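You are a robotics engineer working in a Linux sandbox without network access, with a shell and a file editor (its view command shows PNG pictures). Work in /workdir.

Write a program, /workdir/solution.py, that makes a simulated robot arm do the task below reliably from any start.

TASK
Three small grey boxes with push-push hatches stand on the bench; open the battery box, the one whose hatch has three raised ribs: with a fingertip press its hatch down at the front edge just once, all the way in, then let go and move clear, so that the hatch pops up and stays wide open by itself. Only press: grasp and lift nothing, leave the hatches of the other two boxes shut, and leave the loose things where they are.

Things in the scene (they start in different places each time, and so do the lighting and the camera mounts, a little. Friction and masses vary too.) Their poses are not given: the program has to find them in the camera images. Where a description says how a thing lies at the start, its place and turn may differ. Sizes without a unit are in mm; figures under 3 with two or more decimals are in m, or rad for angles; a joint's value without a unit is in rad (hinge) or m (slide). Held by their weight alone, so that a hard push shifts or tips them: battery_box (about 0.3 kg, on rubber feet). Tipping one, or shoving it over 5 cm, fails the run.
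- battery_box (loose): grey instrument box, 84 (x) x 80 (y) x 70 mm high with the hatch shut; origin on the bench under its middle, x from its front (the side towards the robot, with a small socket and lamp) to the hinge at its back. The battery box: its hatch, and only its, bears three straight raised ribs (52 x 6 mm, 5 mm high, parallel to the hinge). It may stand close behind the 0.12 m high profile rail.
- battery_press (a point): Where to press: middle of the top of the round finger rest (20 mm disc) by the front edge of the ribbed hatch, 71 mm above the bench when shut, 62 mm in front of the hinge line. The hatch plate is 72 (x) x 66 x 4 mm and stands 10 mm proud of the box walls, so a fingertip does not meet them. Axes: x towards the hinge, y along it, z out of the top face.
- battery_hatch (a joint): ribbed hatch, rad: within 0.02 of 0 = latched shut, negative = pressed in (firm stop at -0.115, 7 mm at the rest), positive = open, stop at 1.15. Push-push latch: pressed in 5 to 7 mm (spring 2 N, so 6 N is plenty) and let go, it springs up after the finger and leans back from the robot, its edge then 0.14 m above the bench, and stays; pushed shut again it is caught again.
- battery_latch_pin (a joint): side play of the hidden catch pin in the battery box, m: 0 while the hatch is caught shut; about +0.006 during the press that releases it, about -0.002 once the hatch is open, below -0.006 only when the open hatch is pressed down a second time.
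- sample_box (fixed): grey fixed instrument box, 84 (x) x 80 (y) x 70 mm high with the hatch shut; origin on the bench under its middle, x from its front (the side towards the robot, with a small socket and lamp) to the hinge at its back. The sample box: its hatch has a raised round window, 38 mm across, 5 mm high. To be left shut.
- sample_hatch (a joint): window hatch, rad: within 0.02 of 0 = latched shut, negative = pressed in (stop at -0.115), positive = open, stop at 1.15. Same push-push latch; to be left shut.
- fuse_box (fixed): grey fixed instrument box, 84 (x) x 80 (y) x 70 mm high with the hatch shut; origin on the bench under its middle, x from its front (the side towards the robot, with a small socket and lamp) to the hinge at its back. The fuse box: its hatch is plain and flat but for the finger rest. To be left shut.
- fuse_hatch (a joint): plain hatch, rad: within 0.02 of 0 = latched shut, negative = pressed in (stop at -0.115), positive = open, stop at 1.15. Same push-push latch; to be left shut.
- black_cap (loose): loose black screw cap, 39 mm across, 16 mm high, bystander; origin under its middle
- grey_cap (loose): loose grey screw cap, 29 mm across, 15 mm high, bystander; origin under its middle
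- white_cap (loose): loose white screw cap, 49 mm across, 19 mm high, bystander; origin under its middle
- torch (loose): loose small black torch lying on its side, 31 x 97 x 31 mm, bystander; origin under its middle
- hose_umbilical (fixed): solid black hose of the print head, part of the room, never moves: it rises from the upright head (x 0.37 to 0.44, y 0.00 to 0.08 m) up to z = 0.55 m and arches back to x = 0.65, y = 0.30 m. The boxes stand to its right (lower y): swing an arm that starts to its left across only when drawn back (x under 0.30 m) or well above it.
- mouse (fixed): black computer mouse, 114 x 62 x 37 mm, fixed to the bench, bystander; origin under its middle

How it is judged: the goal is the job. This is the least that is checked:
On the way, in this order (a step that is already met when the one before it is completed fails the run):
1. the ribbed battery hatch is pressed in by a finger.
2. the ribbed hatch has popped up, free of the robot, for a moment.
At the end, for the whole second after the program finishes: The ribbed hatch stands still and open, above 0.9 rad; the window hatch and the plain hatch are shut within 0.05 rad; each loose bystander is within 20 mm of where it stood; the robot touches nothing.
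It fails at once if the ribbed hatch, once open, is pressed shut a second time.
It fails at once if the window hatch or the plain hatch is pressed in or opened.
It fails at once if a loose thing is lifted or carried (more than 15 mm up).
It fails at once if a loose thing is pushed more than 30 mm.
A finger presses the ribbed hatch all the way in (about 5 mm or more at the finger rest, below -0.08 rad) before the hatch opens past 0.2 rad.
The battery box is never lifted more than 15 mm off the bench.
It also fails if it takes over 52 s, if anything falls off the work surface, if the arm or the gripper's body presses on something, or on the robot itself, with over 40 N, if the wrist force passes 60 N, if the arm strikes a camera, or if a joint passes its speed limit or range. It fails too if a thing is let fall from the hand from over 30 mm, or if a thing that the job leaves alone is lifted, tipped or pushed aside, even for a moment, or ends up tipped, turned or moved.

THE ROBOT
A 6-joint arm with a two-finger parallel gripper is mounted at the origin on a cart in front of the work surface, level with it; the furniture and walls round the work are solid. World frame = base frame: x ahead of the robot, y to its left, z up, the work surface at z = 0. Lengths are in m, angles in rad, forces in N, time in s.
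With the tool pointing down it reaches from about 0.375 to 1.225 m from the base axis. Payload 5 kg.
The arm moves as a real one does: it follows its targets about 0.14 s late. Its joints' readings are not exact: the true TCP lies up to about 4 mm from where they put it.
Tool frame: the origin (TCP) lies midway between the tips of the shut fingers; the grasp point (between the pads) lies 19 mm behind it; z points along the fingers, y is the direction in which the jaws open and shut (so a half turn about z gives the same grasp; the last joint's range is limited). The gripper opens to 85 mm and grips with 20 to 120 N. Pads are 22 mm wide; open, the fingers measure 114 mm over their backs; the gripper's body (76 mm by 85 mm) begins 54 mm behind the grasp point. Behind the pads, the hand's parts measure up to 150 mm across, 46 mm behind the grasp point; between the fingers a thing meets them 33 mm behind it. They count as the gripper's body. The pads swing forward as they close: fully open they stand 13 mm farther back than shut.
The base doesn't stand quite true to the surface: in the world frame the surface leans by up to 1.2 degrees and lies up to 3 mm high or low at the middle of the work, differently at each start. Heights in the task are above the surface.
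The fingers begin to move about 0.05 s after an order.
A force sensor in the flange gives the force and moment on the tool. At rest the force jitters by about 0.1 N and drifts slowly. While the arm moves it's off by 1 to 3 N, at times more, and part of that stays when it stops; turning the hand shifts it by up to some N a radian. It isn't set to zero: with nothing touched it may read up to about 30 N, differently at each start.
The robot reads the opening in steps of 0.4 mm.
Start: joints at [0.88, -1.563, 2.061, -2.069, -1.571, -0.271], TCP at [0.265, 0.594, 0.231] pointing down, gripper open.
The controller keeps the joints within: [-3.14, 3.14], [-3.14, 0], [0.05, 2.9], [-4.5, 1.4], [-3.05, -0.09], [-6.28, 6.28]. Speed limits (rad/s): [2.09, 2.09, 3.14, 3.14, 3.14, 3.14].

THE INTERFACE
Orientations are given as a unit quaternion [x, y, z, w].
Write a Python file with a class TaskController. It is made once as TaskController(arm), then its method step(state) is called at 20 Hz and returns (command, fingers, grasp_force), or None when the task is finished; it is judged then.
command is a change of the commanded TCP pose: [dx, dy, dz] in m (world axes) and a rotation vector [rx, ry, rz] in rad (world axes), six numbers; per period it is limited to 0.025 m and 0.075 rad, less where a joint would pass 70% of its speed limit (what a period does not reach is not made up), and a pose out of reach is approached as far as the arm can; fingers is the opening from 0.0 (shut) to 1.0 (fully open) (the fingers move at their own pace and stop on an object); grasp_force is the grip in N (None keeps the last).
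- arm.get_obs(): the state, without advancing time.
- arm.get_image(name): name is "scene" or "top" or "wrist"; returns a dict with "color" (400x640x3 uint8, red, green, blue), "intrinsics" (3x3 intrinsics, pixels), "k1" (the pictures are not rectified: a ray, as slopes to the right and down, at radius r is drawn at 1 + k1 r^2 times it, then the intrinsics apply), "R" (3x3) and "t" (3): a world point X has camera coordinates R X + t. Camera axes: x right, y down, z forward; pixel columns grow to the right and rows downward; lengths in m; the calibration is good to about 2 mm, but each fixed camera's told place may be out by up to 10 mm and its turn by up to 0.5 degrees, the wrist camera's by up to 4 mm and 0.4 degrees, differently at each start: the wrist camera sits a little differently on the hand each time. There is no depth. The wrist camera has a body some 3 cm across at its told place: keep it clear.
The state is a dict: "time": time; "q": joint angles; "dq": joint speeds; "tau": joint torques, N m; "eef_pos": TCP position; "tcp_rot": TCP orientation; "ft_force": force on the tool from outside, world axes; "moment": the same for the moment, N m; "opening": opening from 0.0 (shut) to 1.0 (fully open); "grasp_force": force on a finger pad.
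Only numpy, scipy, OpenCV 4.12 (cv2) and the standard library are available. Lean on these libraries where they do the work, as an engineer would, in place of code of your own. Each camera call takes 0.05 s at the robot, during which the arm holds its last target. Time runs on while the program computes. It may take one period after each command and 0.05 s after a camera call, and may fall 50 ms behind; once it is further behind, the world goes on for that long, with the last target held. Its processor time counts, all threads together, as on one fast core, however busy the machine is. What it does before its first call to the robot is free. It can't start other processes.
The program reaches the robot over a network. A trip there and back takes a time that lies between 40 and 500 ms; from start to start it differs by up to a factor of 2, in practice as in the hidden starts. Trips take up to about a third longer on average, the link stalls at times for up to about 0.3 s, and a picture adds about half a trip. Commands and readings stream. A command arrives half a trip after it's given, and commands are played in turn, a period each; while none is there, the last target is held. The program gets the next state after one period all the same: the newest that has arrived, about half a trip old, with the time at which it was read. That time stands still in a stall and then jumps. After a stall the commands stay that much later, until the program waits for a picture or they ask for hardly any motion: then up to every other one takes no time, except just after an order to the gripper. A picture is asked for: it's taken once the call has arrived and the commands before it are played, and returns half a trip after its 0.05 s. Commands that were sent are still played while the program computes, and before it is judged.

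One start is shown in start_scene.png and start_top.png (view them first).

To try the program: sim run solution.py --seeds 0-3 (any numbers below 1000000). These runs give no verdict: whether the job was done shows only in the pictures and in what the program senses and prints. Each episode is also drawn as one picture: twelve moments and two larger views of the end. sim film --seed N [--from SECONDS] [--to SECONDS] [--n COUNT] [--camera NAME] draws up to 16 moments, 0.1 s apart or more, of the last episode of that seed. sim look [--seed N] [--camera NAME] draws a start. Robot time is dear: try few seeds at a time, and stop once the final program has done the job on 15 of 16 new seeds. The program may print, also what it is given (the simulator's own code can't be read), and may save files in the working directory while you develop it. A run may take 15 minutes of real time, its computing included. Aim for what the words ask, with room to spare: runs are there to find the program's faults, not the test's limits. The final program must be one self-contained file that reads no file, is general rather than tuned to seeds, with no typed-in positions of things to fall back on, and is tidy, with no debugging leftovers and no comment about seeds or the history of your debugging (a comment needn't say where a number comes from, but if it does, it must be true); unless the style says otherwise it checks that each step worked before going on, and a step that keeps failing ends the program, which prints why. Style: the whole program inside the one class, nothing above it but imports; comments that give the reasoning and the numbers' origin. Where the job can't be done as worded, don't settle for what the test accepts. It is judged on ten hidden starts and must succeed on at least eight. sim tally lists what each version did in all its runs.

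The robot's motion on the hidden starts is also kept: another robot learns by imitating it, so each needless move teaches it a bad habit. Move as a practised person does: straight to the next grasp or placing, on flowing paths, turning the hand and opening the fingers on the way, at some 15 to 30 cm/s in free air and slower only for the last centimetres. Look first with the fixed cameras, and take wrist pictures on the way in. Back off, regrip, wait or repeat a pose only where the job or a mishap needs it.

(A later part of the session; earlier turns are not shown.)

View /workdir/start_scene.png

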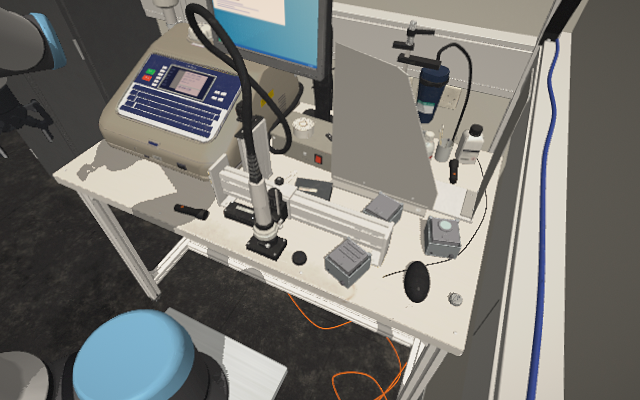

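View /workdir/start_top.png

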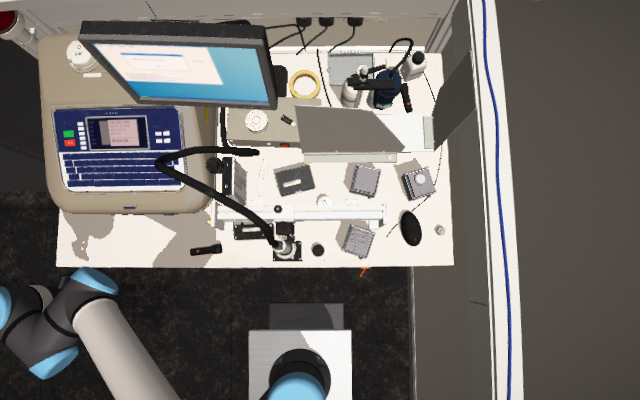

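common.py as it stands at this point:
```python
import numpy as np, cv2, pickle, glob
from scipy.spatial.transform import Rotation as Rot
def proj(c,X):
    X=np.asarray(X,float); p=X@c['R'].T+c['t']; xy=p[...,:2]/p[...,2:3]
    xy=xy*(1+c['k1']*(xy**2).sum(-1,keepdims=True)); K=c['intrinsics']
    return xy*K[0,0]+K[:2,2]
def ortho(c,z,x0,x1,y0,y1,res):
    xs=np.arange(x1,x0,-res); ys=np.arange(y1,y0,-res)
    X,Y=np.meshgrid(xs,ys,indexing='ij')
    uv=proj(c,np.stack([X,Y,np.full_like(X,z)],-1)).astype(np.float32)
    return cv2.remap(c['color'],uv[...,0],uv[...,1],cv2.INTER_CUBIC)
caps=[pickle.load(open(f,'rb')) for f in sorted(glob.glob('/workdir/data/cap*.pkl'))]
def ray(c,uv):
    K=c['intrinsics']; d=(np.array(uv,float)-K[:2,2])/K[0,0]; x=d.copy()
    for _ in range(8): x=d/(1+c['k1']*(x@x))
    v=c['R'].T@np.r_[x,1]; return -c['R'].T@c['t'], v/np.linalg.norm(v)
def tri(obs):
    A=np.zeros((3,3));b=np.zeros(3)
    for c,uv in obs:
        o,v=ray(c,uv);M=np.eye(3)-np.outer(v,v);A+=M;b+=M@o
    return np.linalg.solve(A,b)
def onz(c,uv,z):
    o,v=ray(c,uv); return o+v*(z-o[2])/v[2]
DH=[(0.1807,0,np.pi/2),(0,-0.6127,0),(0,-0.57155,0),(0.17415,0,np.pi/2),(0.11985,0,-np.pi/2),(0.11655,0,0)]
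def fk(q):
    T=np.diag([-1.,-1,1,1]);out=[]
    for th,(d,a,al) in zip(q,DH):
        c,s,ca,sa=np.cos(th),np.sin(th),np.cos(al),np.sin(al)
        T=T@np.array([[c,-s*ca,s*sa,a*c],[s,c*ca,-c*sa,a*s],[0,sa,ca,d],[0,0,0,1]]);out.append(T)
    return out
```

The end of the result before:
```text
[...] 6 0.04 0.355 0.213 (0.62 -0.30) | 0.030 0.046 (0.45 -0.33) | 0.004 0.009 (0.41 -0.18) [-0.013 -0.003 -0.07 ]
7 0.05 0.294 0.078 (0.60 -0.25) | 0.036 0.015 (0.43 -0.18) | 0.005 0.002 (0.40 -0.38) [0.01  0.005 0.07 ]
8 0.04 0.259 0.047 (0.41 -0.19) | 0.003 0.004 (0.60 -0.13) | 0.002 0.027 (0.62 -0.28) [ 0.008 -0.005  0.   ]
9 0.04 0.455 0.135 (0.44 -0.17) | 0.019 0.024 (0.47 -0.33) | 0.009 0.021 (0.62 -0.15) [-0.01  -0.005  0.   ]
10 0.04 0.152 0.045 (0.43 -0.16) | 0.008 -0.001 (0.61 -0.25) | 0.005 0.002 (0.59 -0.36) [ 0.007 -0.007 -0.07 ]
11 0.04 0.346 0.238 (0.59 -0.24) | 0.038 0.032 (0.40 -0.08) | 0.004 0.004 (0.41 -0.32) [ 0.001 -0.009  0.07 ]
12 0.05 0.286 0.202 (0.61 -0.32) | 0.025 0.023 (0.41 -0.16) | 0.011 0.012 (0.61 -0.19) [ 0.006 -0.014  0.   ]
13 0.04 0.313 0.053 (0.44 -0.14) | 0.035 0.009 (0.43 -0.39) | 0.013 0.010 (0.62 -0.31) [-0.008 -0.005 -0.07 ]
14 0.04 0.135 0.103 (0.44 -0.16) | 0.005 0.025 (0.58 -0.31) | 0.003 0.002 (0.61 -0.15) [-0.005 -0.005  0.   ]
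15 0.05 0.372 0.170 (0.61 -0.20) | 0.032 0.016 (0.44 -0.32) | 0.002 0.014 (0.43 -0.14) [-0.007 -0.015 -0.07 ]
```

```bash
cd /workdir; cat > solution.py <<'E'
import cv2
import numpy as np
from scipy.interpolate import BSpline
from scipy.spatial.transform import Rotation, Slerp


class TaskController:
    DT = 0.05
    REST_Z = 0.071
    LOOK_Z = 0.25

    def __init__(self, arm):
        cv2.setNumThreads(1)
        self.arm = arm
        self.script = self.run()

    def step(self, state):
        self.state = state
        return next(self.script, None)

    def run(self):
        self.pos = np.array(self.state["eef_pos"])
        self.rot = Rotation.from_quat(self.state["tcp_rot"])
        top, scene = self.picture("top"), self.picture("scene")
        boxes = self.find_boxes(top)
        sc = [self.find_ribs(scene, *b)[0] for b in boxes]
        x, y, yaw = boxes[int(np.argmax(sc))]
        x, y = x - 0.028 * np.cos(yaw), y - 0.028 * np.sin(yaw)
        lean = np.clip((y + 0.16) / 0.29, 0, 0.2)
        rot = Rotation.from_euler("x", lean) * Rotation.from_euler("y", np.pi)
        yield from self.move([(0.28, 0.3, 0.28), (0.28, 0.02, 0.31), (0.28, -0.14, 0.32), (x, min(y, -0.16), 0.32), (x, y, self.LOOK_Z)], rot, v1=0.08)
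        pic = self.picture("wrist")
        fit = self.fit_hatch(pic, x, y, yaw)
        print(sc, (x, y, yaw), fit)
        x, y = fit[1:3]
        yield from self.move([(x, y, 0.18), (x, y, 0.13), (x, y, self.REST_Z + 0.014)], rot, v0=0.08, v1=0.01)
        f = []
        for i in range(80):
            yield self.command(self.pos - (0, 0, 0.0005), rot)
            f.append(self.state["ft_force"][2])
            if i > 12 and f[-1] - np.median(f[8:13]) > 5:
                break
        for i in range(10):
            yield self.command(self.pos, rot)
        self.picture("wrist")
        yield from self.move([(x, y, self.LOOK_Z)], rot)
        for i in range(4):
            yield self.command(self.pos, rot)
        self.picture("wrist")

    def command(self, pos, rot):
        delta = np.r_[pos - self.pos, (rot * self.rot.inv()).as_rotvec()]
        self.pos, self.rot = np.array(pos), rot
        return delta, 0.0, 40.0

    def move(self, points, rot, v0=0.0, v1=0.0):
        points = np.vstack([self.pos, points])
        k = min(3, len(points) - 1)
        knots = np.r_[[0] * k, np.linspace(0, 1, len(points) - k + 1), [1] * k]
        curve = BSpline(knots, points, k)(np.linspace(0, 1, 300))
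        arc = np.r_[0, np.cumsum(np.linalg.norm(np.diff(curve, axis=0), axis=1))]
        turn = Slerp([0, arc[-1]], Rotation.concatenate([self.rot, rot]))
        s, v = 0.0, v0
        while s < arc[-1]:
            v = min(0.28, v + 0.6 * self.DT, np.sqrt(v1 ** 2 + 1.0 * (arc[-1] - s)))
            s = min(arc[-1], s + v * self.DT)
            yield self.command(np.array([np.interp(s, arc, c) for c in curve.T]), turn(s))

    def picture(self, name):
        pic = dict(self.arm.get_image(name))
        pic["log"] = np.log(cv2.cvtColor(pic["color"], cv2.COLOR_RGB2GRAY).astype(np.float32) + 10)
        return pic

    @staticmethod
    def plan_view(pic, x, y, z, yaw, nx, ny, res):
        a, b = np.meshgrid(np.arange(-nx, nx + 1) * res, np.arange(-ny, ny + 1) * res, indexing="ij")
        X, Y = x + a * np.cos(yaw) - b * np.sin(yaw), y + a * np.sin(yaw) + b * np.cos(yaw)
        p = np.stack([X, Y, np.full_like(X, z)], -1) @ pic["R"].T + pic["t"]
        u, v = p[..., 0] / p[..., 2], p[..., 1] / p[..., 2]
        K, gain = pic["intrinsics"], 1 + pic["k1"] * (u * u + v * v)
        u, v = np.float32(K[0, 0] * gain * u + K[0, 2]), np.float32(K[1, 1] * gain * v + K[1, 2])
        return cv2.remap(pic["log"], u, v, cv2.INTER_LINEAR, borderMode=cv2.BORDER_REPLICATE), X, Y

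    @staticmethod
    def at(a, i, j):
        return np.roll(a, (-i, -j), (0, 1))

    def find_boxes(self, c):
        sh = self.at
        out=[];res=.003
        for yaw in np.radians(np.arange(-36,37,4)):
            g,X,Y=self.plan_view(c,.52,-.26,.06,yaw,100,100,res)
            ax=cv2.blur(g,(23,1));ay=cv2.blur(g,(1,23))
            ex=sh(ax,1,0)-sh(ax,-1,0);ey=sh(ay,0,1)-sh(ay,0,-1)
            f=lambda e:np.tanh(np.maximum(e,0)/.3)
            dx=lambda e:cv2.dilate(f(e),np.ones((3,1)));dy=lambda e:cv2.dilate(f(e),np.ones((1,3)))
            E=np.stack([sh(dx(ex),14,0),sh(dx(-ex),-14,0),sh(dy(ey),0,14),sh(dy(-ey),0,-14)])
            s=E.mean(0)+E.min(0)
            m=cv2.blur(g,(17,17));sd=np.sqrt(np.maximum(cv2.blur(g*g,(17,17))-m*m,0))
            s-=2*sd
            s[(abs(X-.52)>.17)|(abs(Y+.26)>.21)]=-9
            out.append((s,X,Y,np.full_like(s,yaw),m))
        S,X,Y,W,M=[np.concatenate([o[k].ravel() for o in out]) for k in range(5)]
        r=[]
        for _ in range(4):
            i=S.argmax();r.append((X[i],Y[i],W[i]));S[np.hypot(X-X[i],Y-Y[i])<.07]=-9
        return r

    def find_ribs(self, c, x, y, yaw):
        sh = self.at
        best=(-9,);res=.0015
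        for w in yaw+np.radians([-8,-4,0,4,8]):
            g,X,Y=self.plan_view(c,x,y,.072,w,50,40,res)
            a=cv2.blur(g,(15,1))
            v=np.minimum(np.maximum(sh(a,3,0),sh(a,4,0)),np.maximum(sh(a,-3,0),sh(a,-4,0)))-a
            v=cv2.dilate(v,np.ones((3,1)))
            V=np.stack([sh(v,i,j) for i in(-3,7,17) for j in(-8,8)])
            s=np.sort(V,0)[:3].mean(0)
            s[np.hypot(X-x,Y-y)>.025]=-9
            i=s.argmax();best=max(best,(s.flat[i],X.flat[i]-x,Y.flat[i]-y,w-yaw))
        return best

    def fit_hatch(self, c, x, y, yaw):
        sh = self.at
        best=(-9,)
        for w in yaw+np.radians([-9,-6,-3,0,3,6,9]):
            g,X,Y=self.plan_view(c,x,y,.070,w,85,65,.001)
            a=cv2.blur(g,(25,1));b=cv2.blur(g,(1,45))
            ex=sh(a,1,0)-sh(a,-1,0);ey=sh(b,0,1)-sh(b,0,-1)
            f=lambda e:np.tanh(e/.3)
            v=np.minimum(sh(a,3,0),sh(a,-4,0))-a
            v=f(cv2.dilate(v,np.ones((3,1))))
            s=sum(sh(f(ex),-11,j) for j in(-18,18))+sh(f(ey),15,-33)+sh(f(-ey),15,33)+sum(sh(v,i,j) for i in(20,35,49) for j in(-12,12))/2
            s[np.hypot(X-x,Y-y)>.03]=-9
            i=s.argmax();best=max(best,(s.flat[i],X.flat[i],Y.flat[i],w))
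        return best
E
cat > mkdbg.sh <<'E'
sed 's/^class TaskController/class Base/; s/TaskController\./Base./g' solution.py > dbg.py
cat >> dbg.py <<'F'

import pickle, time
class TaskController(Base):
    def __init__(s, arm):
        super().__init__(arm); s.L=[]; s.P=[]
    def picture(s,n):
        p=super().picture(n); s.P.append((n,p,len(s.L))); return p
    def step(s, st):
        t=time.process_time()
        r=super().step(st); s.L.append((st,s.pos.copy(),time.process_time()-t))
        if r is None:
            k='%.3f'%abs(s.L[0][0]['ft_force'][0]); print('log',k)
            pickle.dump((s.L,s.P),open('/workdir/data/run_%s.pkl'%k,'wb'))
        return r
F
E
sh mkdbg.sh; sim run dbg.py --seeds 0-3
```

```text
seed 0: stopped at 5.14 s: the arm or the gripper's body pressed on something with over 40 N (gripper body on trunking_right_c0) (5.14 s, 0.08 s of it while the program computed)
  peaks (forces smoothed over 0.04 s; joint_speed as a share of its limit): {'wrist_N': 40.71, 'joint_speed': 0.53}
  printed:
    [np.float32(0.297321), np.float32(-0.005356153), np.float32(0.0057935715), np.float32(0.008271694)] (np.float64(0.3945956385586638), np.float64(-0.40121524824865934), np.float32(0.41887903)) (np.float32(3.3289895), np.float64(0.41515668649870063), np.float64(-0.3997174807074477), np.float64(0.47123890969483967))
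seed 1: ran (10.63 s, 0.07 s of it while the program computed)
  peaks (forces smoothed over 0.04 s; joint_speed as a share of its limit): {'wrist_N': 23.38, 'joint_speed': 0.58}
  printed:
    [np.float32(0.014971733), np.float32(0.27254248), np.float32(-0.00117143), np.float32(0.026782831)] (np.float64(0.39529332724690314), np.float64(-0.13347235114230402), np.float32(0.27925268)) (np.float32(5.8674965), np.float64(0.4139950388024958), np.float64(-0.15515750700735176), np.float64(0.27925267815589905))
    log 1.654
seed 2: ran (11.51 s, 0.07 s of it while the program computed)
  peaks (forces smoothed over 0.04 s; joint_speed as a share of its limit): {'wrist_N': 21.55, 'joint_speed': 0.56}
  printed:
    [np.float32(0.0036746662), np.float32(0.002916336), np.float32(0.28018013), np.float32(0.03221639)] (np.float64(0.6030275931365339), np.float64(-0.13348352434258823), np.float32(-0.06981317)) (np.float32(6.5595927), np.float64(0.6069480928645195), np.float64(-0.13476011428570436), np.float64(-0.06981316953897476))
    log 0.455
seed 3: ran (12.1 s, 0.1 s of it while the program computed)
  peaks (forces smoothed over 0.04 s; joint_speed as a share of its limit): {'wrist_N': 27.73, 'joint_speed': 0.53}
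  printed:
    [np.float32(0.004491329), np.float32(0.00062243146), np.float32(0.33212695), np.float32(0.017230192)] (np.float64(0.5623015620413131), np.float64(-0.33033191015950736), np.float32(-0.20943952)) (np.float32(1.3333817), np.float64(0.5712537135150708), np.float64(-0.33169535579131576), np.float64(-0.2617993936273348))
    log 5.447
seed 0 drawn, picture: /workdir/pics/film_21_0.png
seed 1 drawn, picture: /workdir/pics/film_21_1.png
seed 2 drawn, picture: /workdir/pics/film_21_2.png
seed 3 drawn, picture: /workdir/pics/film_21_3.png
4 run
```

View /workdir/pics/film_21_0.png

```bash
cd /workdir; cat > v7.py <<'E'
from common import *
import sys
np.set_printoptions(precision=4,suppress=True,linewidth=170)
ims=[]
for k in ('1.654','0.455','5.447'):
    L,P=pickle.load(open(f'data/run_{k}.pkl','rb'))
    ims.append(np.hstack([p['color'] for n,p,i in P[2:]]))
    print(k,[round(l[2],3) for l in L if l[2]>.02])
    for st,p,_ in L[:P[3][2]+14]:
        if p[2]<0.088 or st['eef_pos'][2]<0.088: print('%.2f cmd %.1f z %.1f'%(st['time'],p[2]*1e3,st['eef_pos'][2]*1e3),st['ft_force'].round(1))
cv2.imwrite('a.png',np.vstack(ims)[...,::-1])
E
python3 v7.py
```

View /workdir/a.png

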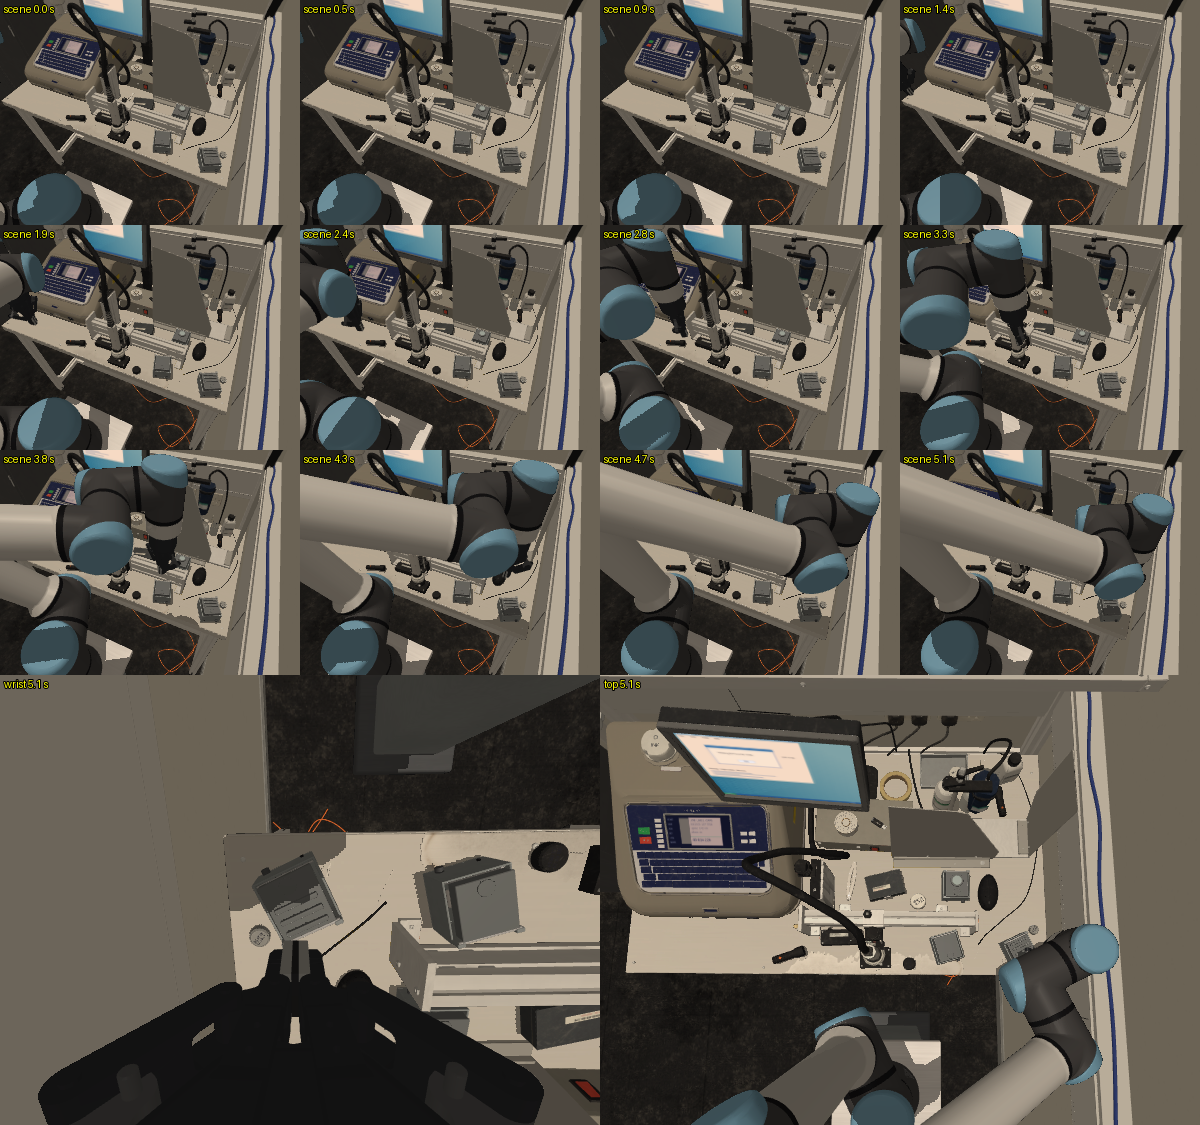

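```text
1.654 [0.236, 0.026]
4.90 cmd 86.9 z 131.4 [ 1.  -3.5 -4.9]
4.96 cmd 85.0 z 119.9 [-0.1 -5.2 -4.9]
5.01 cmd 84.5 z 111.1 [ 0.8 -3.9 -4.2]
5.06 cmd 84.0 z 103.4 [-0.1 -3.7 -5. ]
5.11 cmd 83.5 z 97.1 [ 1.5 -3.6 -4.8]
5.16 cmd 83.0 z 92.2 [ 1.1 -4.8 -4.6]
5.21 cmd 82.5 z 88.7 [ 1.7 -3.5 -5.1]
5.26 cmd 82.0 z 86.5 [ 1.1 -3.  -5.5]
5.31 cmd 81.5 z 85.2 [ 0.9 -3.6 -4.3]
5.35 cmd 81.0 z 84.5 [ 1.1 -4.3 -4.3]
5.41 cmd 80.5 z 83.6 [ 1.  -4.2 -4.4]
5.46 cmd 80.0 z 83.0 [ 1.2 -4.  -4.1]
5.51 cmd 79.5 z 82.5 [ 1.3 -3.9 -4. ]
5.56 cmd 79.0 z 82.0 [ 1.9 -3.8 -4. ]
5.61 cmd 78.5 z 81.5 [ 0.9 -3.5 -4.2]
5.66 cmd 78.0 z 81.0 [ 0.9 -3.7 -4.1]
5.71 cmd 77.5 z 80.5 [ 0.9 -3.9 -4.6]
5.76 cmd 77.0 z 80.0 [ 1.  -3.6 -4.1]
5.81 cmd 76.5 z 79.5 [ 0.9 -4.1 -4.2]
5.86 cmd 76.0 z 79.0 [ 1.3 -4.1 -4.3]
5.91 cmd 75.5 z 78.5 [ 0.8 -3.3 -4.5]
5.96 cmd 75.0 z 78.0 [ 0.7 -3.6 -4.3]
6.01 cmd 74.5 z 77.5 [ 0.7 -3.7 -4.1]
6.06 cmd 74.0 z 77.0 [ 1.4 -4.  -4. ]
6.11 cmd 73.5 z 76.5 [ 1.  -3.3 -4.2]
6.15 cmd 73.0 z 76.0 [ 1.1 -3.5 -4.3]
6.21 cmd 72.5 z 75.5 [ 0.8 -3.5 -4. ]
6.26 cmd 72.0 z 75.0 [ 0.8 -3.2 -4.1]
6.31 cmd 71.5 z 74.5 [ 0.8 -3.7 -3.3]
6.36 cmd 71.0 z 74.0 [ 0.1 -3.4 -3.1]
6.41 cmd 70.5 z 73.5 [-0.2 -3.6 -2.4]
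6.46 cmd 70.0 z 73.0 [-0.4 -3.6 -2.8]
6.50 cmd 69.5 z 72.6 [-0.  -4.2 -2.2]
6.56 cmd 69.0 z 72.0 [ 0.1 -3.6 -2.3]
6.61 cmd 68.5 z 71.5 [-0.2 -3.7 -2.6]
6.66 cmd 68.0 z 71.0 [-0.5 -3.9 -2.3]
6.71 cmd 67.5 z 70.5 [-0.8 -4.1 -1.6]
6.76 cmd 67.0 z 70.0 [-0.3 -3.9 -1.9]
6.81 cmd 66.5 z 69.5 [ 0.  -3.4 -2.6]
6.86 cmd 66.0 z 69.0 [ 0.  -3.  -2.4]
6.91 cmd 65.5 z 68.5 [-0.4 -3.8 -2.5]
6.96 cmd 65.0 z 68.0 [-0.3 -3.2 -2. ]
7.01 cmd 64.5 z 67.5 [-0.5 -4.  -0.2]
7.06 cmd 64.5 z 67.1 [-1.5 -3.5  2.4]
7.11 cmd 64.5 z 66.6 [-3.2 -2.3  6.2]
7.16 cmd 64.5 z 66.2 [-4.6 -1.8  8.9]
7.21 cmd 64.5 z 65.8 [-4.8 -1.9 12.3]
7.26 cmd 64.5 z 65.5 [-5.4 -1.2 14.8]
7.30 cmd 64.5 z 65.4 [-5.8 -1.  15.9]
7.36 cmd 64.5 z 65.2 [-6.2 -0.7 17.5]
7.41 cmd 64.5 z 65.2 [-6.  -0.7 17.8]
7.46 cmd 64.5 z 65.2 [-6.  -0.6 18.1]
7.51 cmd 64.5 z 65.2 [-6.3 -0.5 18.1]
7.56 cmd 66.0 z 65.2 [-6.1 -0.5 17.9]
7.83 cmd 69.0 z 65.2 [-6.1 -0.1 18.1]
7.87 cmd 73.5 z 65.2 [-6.2 -0.4 18.2]
7.92 cmd 79.5 z 65.2 [-6.1 -0.6 17.4]
7.97 cmd 87.0 z 65.6 [-4.1 -1.  13.6]
8.03 cmd 96.0 z 66.8 [-1.7 -1.7  3.5]
8.07 cmd 106.5 z 68.9 [ 0.4 -3.1 -3.7]
8.12 cmd 118.5 z 72.2 [ 3.  -4.2 -4.7]
8.18 cmd 132.0 z 77.0 [ 2.  -3.8 -4.8]
8.22 cmd 146.0 z 83.2 [ 0.8 -3.2 -6.3]
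0.455 [0.241, 0.029]
5.42 cmd 86.2 z 124.6 [ -3.2  -0.6 -16.8]
5.47 cmd 85.0 z 114.9 [ -2.1  -2.5 -16.9]
5.51 cmd 84.5 z 107.9 [ -3.9  -2.1 -17.1]
5.57 cmd 84.0 z 99.5 [ -2.6  -1.  -16.6]
5.62 cmd 83.5 z 93.9 [ -1.9  -2.1 -16.5]
5.66 cmd 83.0 z 90.5 [ -2.   -2.2 -17.7]
5.72 cmd 82.5 z 87.3 [ -1.3  -2.6 -16.1]
5.77 cmd 82.0 z 85.8 [ -1.7  -2.8 -15.6]
5.81 cmd 81.5 z 84.9 [ -1.8  -2.  -16.3]
5.87 cmd 81.0 z 84.0 [ -2.   -2.8 -15.9]
5.91 cmd 80.5 z 83.5 [ -1.8  -2.1 -15.6]
5.97 cmd 80.0 z 82.8 [ -2.2  -1.8 -15.9]
6.01 cmd 79.5 z 82.4 [ -2.   -1.9 -15.9]
6.07 cmd 79.0 z 81.8 [ -2.1  -1.8 -15.7]
6.12 cmd 78.5 z 81.3 [ -2.   -1.9 -16. ]
6.16 cmd 78.0 z 80.9 [ -1.7  -1.7 -15.9]
6.22 cmd 77.5 z 80.3 [ -1.4  -2.3 -16. ]
6.27 cmd 77.0 z 79.8 [ -1.2  -2.8 -16. ]
6.31 cmd 76.5 z 79.4 [ -1.5  -2.2 -16.3]
6.37 cmd 76.0 z 78.8 [ -1.5  -1.9 -16.1]
6.41 cmd 75.5 z 78.4 [ -1.8  -2.4 -16.3]
6.46 cmd 75.0 z 77.9 [ -2.2  -2.  -15.9]
6.51 cmd 74.5 z 77.4 [ -2.2  -2.3 -15.9]
6.57 cmd 74.0 z 76.8 [ -1.8  -2.  -16.2]
6.62 cmd 73.5 z 76.3 [ -2.2  -2.4 -16.3]
6.66 cmd 73.0 z 75.9 [ -2.2  -2.3 -16.1]
6.72 cmd 72.5 z 75.3 [ -1.1  -1.8 -16.6]
6.76 cmd 72.0 z 74.9 [ -1.   -2.1 -16.3]
6.82 cmd 71.5 z 74.3 [ -0.8  -1.8 -15.7]
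6.86 cmd 71.0 z 73.9 [ -1.4  -1.9 -15.6]
6.92 cmd 70.5 z 73.3 [ -1.6  -2.  -15.5]
6.96 cmd 70.0 z 72.9 [ -1.6  -1.6 -15.8]
7.02 cmd 69.5 z 72.3 [ -1.6  -2.2 -15.5]
7.06 cmd 69.0 z 71.9 [ -1.7  -2.  -15.8]
7.11 cmd 68.5 z 71.4 [ -1.8  -2.1 -15.6]
7.16 cmd 68.0 z 70.9 [ -1.9  -2.  -15.7]
7.21 cmd 67.5 z 70.4 [ -2.1  -1.9 -15.6]
7.26 cmd 67.0 z 69.9 [ -2.3  -2.2 -15.8]
7.32 cmd 66.5 z 69.3 [ -3.6  -2.1 -14.4]
7.36 cmd 66.0 z 68.9 [ -3.1  -1.3 -14.2]
7.42 cmd 65.5 z 68.3 [ -2.6  -1.7 -14.4]
7.47 cmd 65.0 z 67.8 [ -3.4  -1.6 -13.4]
7.52 cmd 64.5 z 67.3 [ -3.   -1.6 -14.4]
7.57 cmd 64.0 z 66.8 [ -3.5  -1.7 -13.7]
7.62 cmd 63.5 z 66.3 [ -3.1  -2.2 -13.7]
7.67 cmd 63.0 z 65.8 [ -3.   -1.7 -14.1]
7.71 cmd 62.5 z 65.4 [ -3.3  -1.9 -14.6]
7.76 cmd 62.0 z 64.9 [ -3.6  -1.8 -14.3]
7.81 cmd 61.5 z 64.4 [ -3.5  -1.7 -14.3]
7.87 cmd 61.0 z 63.8 [ -3.5  -1.6 -14. ]
7.91 cmd 60.5 z 63.4 [ -3.2  -1.8 -14. ]
7.96 cmd 60.5 z 63.0 [ -4.1  -1.6 -10.5]
8.01 cmd 60.5 z 62.5 [-5.2 -1.1 -7.3]
8.07 cmd 60.5 z 62.1 [-7.1  0.  -3.6]
8.12 cmd 60.5 z 61.7 [-8.3  0.2 -0.5]
8.17 cmd 60.5 z 61.4 [-9.4 -0.1  1.2]
8.21 cmd 60.5 z 61.3 [-10.3   0.5   2.1]
8.27 cmd 60.5 z 61.2 [-10.8   0.9   3. ]
8.32 cmd 60.5 z 61.2 [-10.8   0.7   3.2]
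8.36 cmd 60.5 z 61.2 [-11.1   0.7   3.2]
8.42 cmd 60.5 z 61.1 [-11.    0.7   3.3]
8.46 cmd 62.0 z 61.1 [-10.9   0.8   3.2]
8.72 cmd 65.0 z 61.1 [-10.9   0.7   3.4]
8.76 cmd 69.5 z 61.1 [-11.    0.8   3.3]
8.82 cmd 75.5 z 61.2 [-10.2   0.3   2.5]
8.86 cmd 83.0 z 61.6 [-9.3  0.2 -0.8]
8.92 cmd 92.0 z 63.0 [ -4.4  -1.1 -12.8]
8.97 cmd 102.5 z 65.4 [ -2.6  -2.  -16.7]
9.01 cmd 114.5 z 68.5 [ -2.9  -2.  -16.3]
9.06 cmd 128.0 z 73.7 [ -1.1  -2.9 -16.5]
9.12 cmd 142.0 z 81.6 [ -1.5  -2.6 -17.1]
5.447 [0.251, 0.024]
5.63 cmd 86.2 z 123.8 [ 3.5 -0.8  0.4]
5.67 cmd 85.0 z 116.1 [ 3.6 -0.8  1.2]
5.73 cmd 84.5 z 106.5 [ 2.6 -0.6  1.3]
5.78 cmd 84.0 z 100.7 [ 4.2 -1.3 -0.2]
5.83 cmd 83.5 z 94.1 [ 3.3 -0.9 -0.7]
5.88 cmd 83.0 z 89.9 [ 2.4  0.7 -0.7]
5.92 cmd 82.5 z 87.7 [ 2.2  0.2 -0.3]
5.98 cmd 82.0 z 85.7 [ 3.1 -0.2  0.7]
6.03 cmd 81.5 z 84.7 [ 3.  -0.3  0.6]
6.08 cmd 81.0 z 84.0 [ 3.2 -0.4  0.1]
6.12 cmd 80.5 z 83.5 [ 3.3 -0.6  0.5]
6.18 cmd 80.0 z 82.8 [ 3.6 -0.6  1. ]
6.23 cmd 79.5 z 82.3 [ 2.7 -0.8  1. ]
6.28 cmd 79.0 z 81.8 [ 3.5 -0.5  0.9]
6.33 cmd 78.5 z 81.3 [ 3.2 -0.6  0.4]
6.38 cmd 78.0 z 80.8 [ 3.5 -0.4  0.6]
6.42 cmd 77.5 z 80.4 [ 3.4 -0.8  0.7]
6.47 cmd 77.0 z 79.9 [ 3.  -0.9  0.9]
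6.53 cmd 76.5 z 79.3 [ 2.8 -0.4  1.2]
6.58 cmd 76.0 z 78.9 [ 3.2 -0.2  1.1]
6.62 cmd 75.5 z 78.4 [3.4 0.1 1.1]
6.68 cmd 75.0 z 77.8 [ 2.9 -0.1  1. ]
6.72 cmd 74.5 z 77.4 [ 3.5 -0.2  0.8]
6.78 cmd 74.0 z 76.9 [ 3.4 -0.3  1. ]
6.83 cmd 73.5 z 76.4 [ 2.8 -0.7  0.3]
6.88 cmd 73.0 z 75.8 [ 3.  -0.7  0.3]
6.93 cmd 72.5 z 75.3 [ 3.2 -0.5  0.7]
6.98 cmd 72.0 z 74.8 [ 3.2 -0.4  0.6]
7.03 cmd 71.5 z 74.3 [ 3.1 -1.2  0.6]
7.08 cmd 71.0 z 73.9 [ 3.1 -1.2  0.9]
7.13 cmd 70.5 z 73.3 [ 3.5 -1.  -0.1]
7.17 cmd 70.0 z 72.9 [ 2.9 -1.   0.4]
7.22 cmd 69.5 z 72.4 [ 3.9 -0.4  0.5]
7.28 cmd 69.0 z 71.9 [ 3.2 -0.7  0.4]
7.32 cmd 68.5 z 71.5 [ 2.9 -0.7  0.4]
7.32 cmd 68.0 z 71.5 [ 2.9 -0.7  0.4]
7.43 cmd 67.5 z 70.3 [ 3.2 -0.5  0.1]
7.48 cmd 67.0 z 69.9 [ 3.  -0.8  0.2]
7.53 cmd 66.5 z 69.7 [ 3.4 -0.9  0.2]
7.58 cmd 66.0 z 69.4 [ 3.4 -0.9  0.4]
7.63 cmd 65.5 z 68.9 [ 3.6 -0.6  0.5]
7.67 cmd 65.0 z 68.6 [ 3.4 -0.7  1. ]
7.73 cmd 64.5 z 68.0 [ 3.5 -1.   0.9]
7.78 cmd 64.0 z 67.6 [ 3.1 -1.2  0.2]
7.83 cmd 63.5 z 67.0 [ 2.9 -0.6  2. ]
7.88 cmd 63.0 z 66.6 [ 2.4 -0.4  2.7]
7.92 cmd 62.5 z 66.2 [ 2.1 -0.5  2.6]
7.98 cmd 62.0 z 65.6 [1.5 0.1 3.4]
8.03 cmd 61.5 z 65.2 [1.8 0.1 3.2]
8.07 cmd 61.0 z 64.7 [ 2.2 -0.2  2.8]
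8.13 cmd 60.5 z 64.1 [ 1.6 -0.6  2.6]
8.18 cmd 60.0 z 63.7 [ 2.2 -0.5  2.2]
8.23 cmd 59.5 z 63.1 [2.  0.1 2.4]
8.28 cmd 59.0 z 62.6 [2.3 0.3 2.7]
8.33 cmd 58.5 z 62.1 [ 2.7 -0.3  2.4]
8.38 cmd 58.0 z 61.6 [ 2.3 -0.4  3. ]
8.43 cmd 57.5 z 61.1 [ 2.8 -0.4  2.8]
8.48 cmd 57.0 z 60.6 [2.1 0.4 4.6]
8.53 cmd 57.0 z 60.2 [0.9 1.1 7.5]
8.58 cmd 57.0 z 59.8 [-0.1  2.3 10.6]
8.63 cmd 57.0 z 59.4 [-1.6  3.5 13.3]
8.68 cmd 57.0 z 59.1 [-2.7  4.3 17. ]
8.73 cmd 57.0 z 58.7 [-4.2  5.1 19.7]
8.78 cmd 57.0 z 58.3 [-5.2  5.9 22.7]
8.83 cmd 57.0 z 58.1 [-6.   6.2 24.4]
8.88 cmd 57.0 z 58.1 [-6.2  6.2 24.7]
8.93 cmd 57.0 z 58.0 [-6.4  6.5 25. ]
8.97 cmd 57.0 z 58.0 [-6.6  6.7 25.5]
9.03 cmd 58.5 z 58.0 [-6.5  7.  25.1]
9.30 cmd 61.5 z 58.0 [-6.6  7.  25.7]
9.36 cmd 66.0 z 58.0 [-6.5  6.7 25.6]
9.41 cmd 72.0 z 58.0 [-6.1  6.8 24.5]
9.45 cmd 79.5 z 58.4 [-5.3  5.4 21.7]
9.51 cmd 88.5 z 59.8 [-0.1  2.5 10.1]
9.56 cmd 99.0 z 62.1 [ 3.  -1.4  1.2]
9.61 cmd 111.0 z 65.9 [ 3.2 -1.4  0.4]
9.66 cmd 124.5 z 71.2 [ 3.1 -0.8 -0.3]
9.70 cmd 138.5 z 76.8 [ 3.  -1.3 -0.9]
9.76 cmd 152.5 z 86.4 [ 3.3 -0.2  0.2]
```

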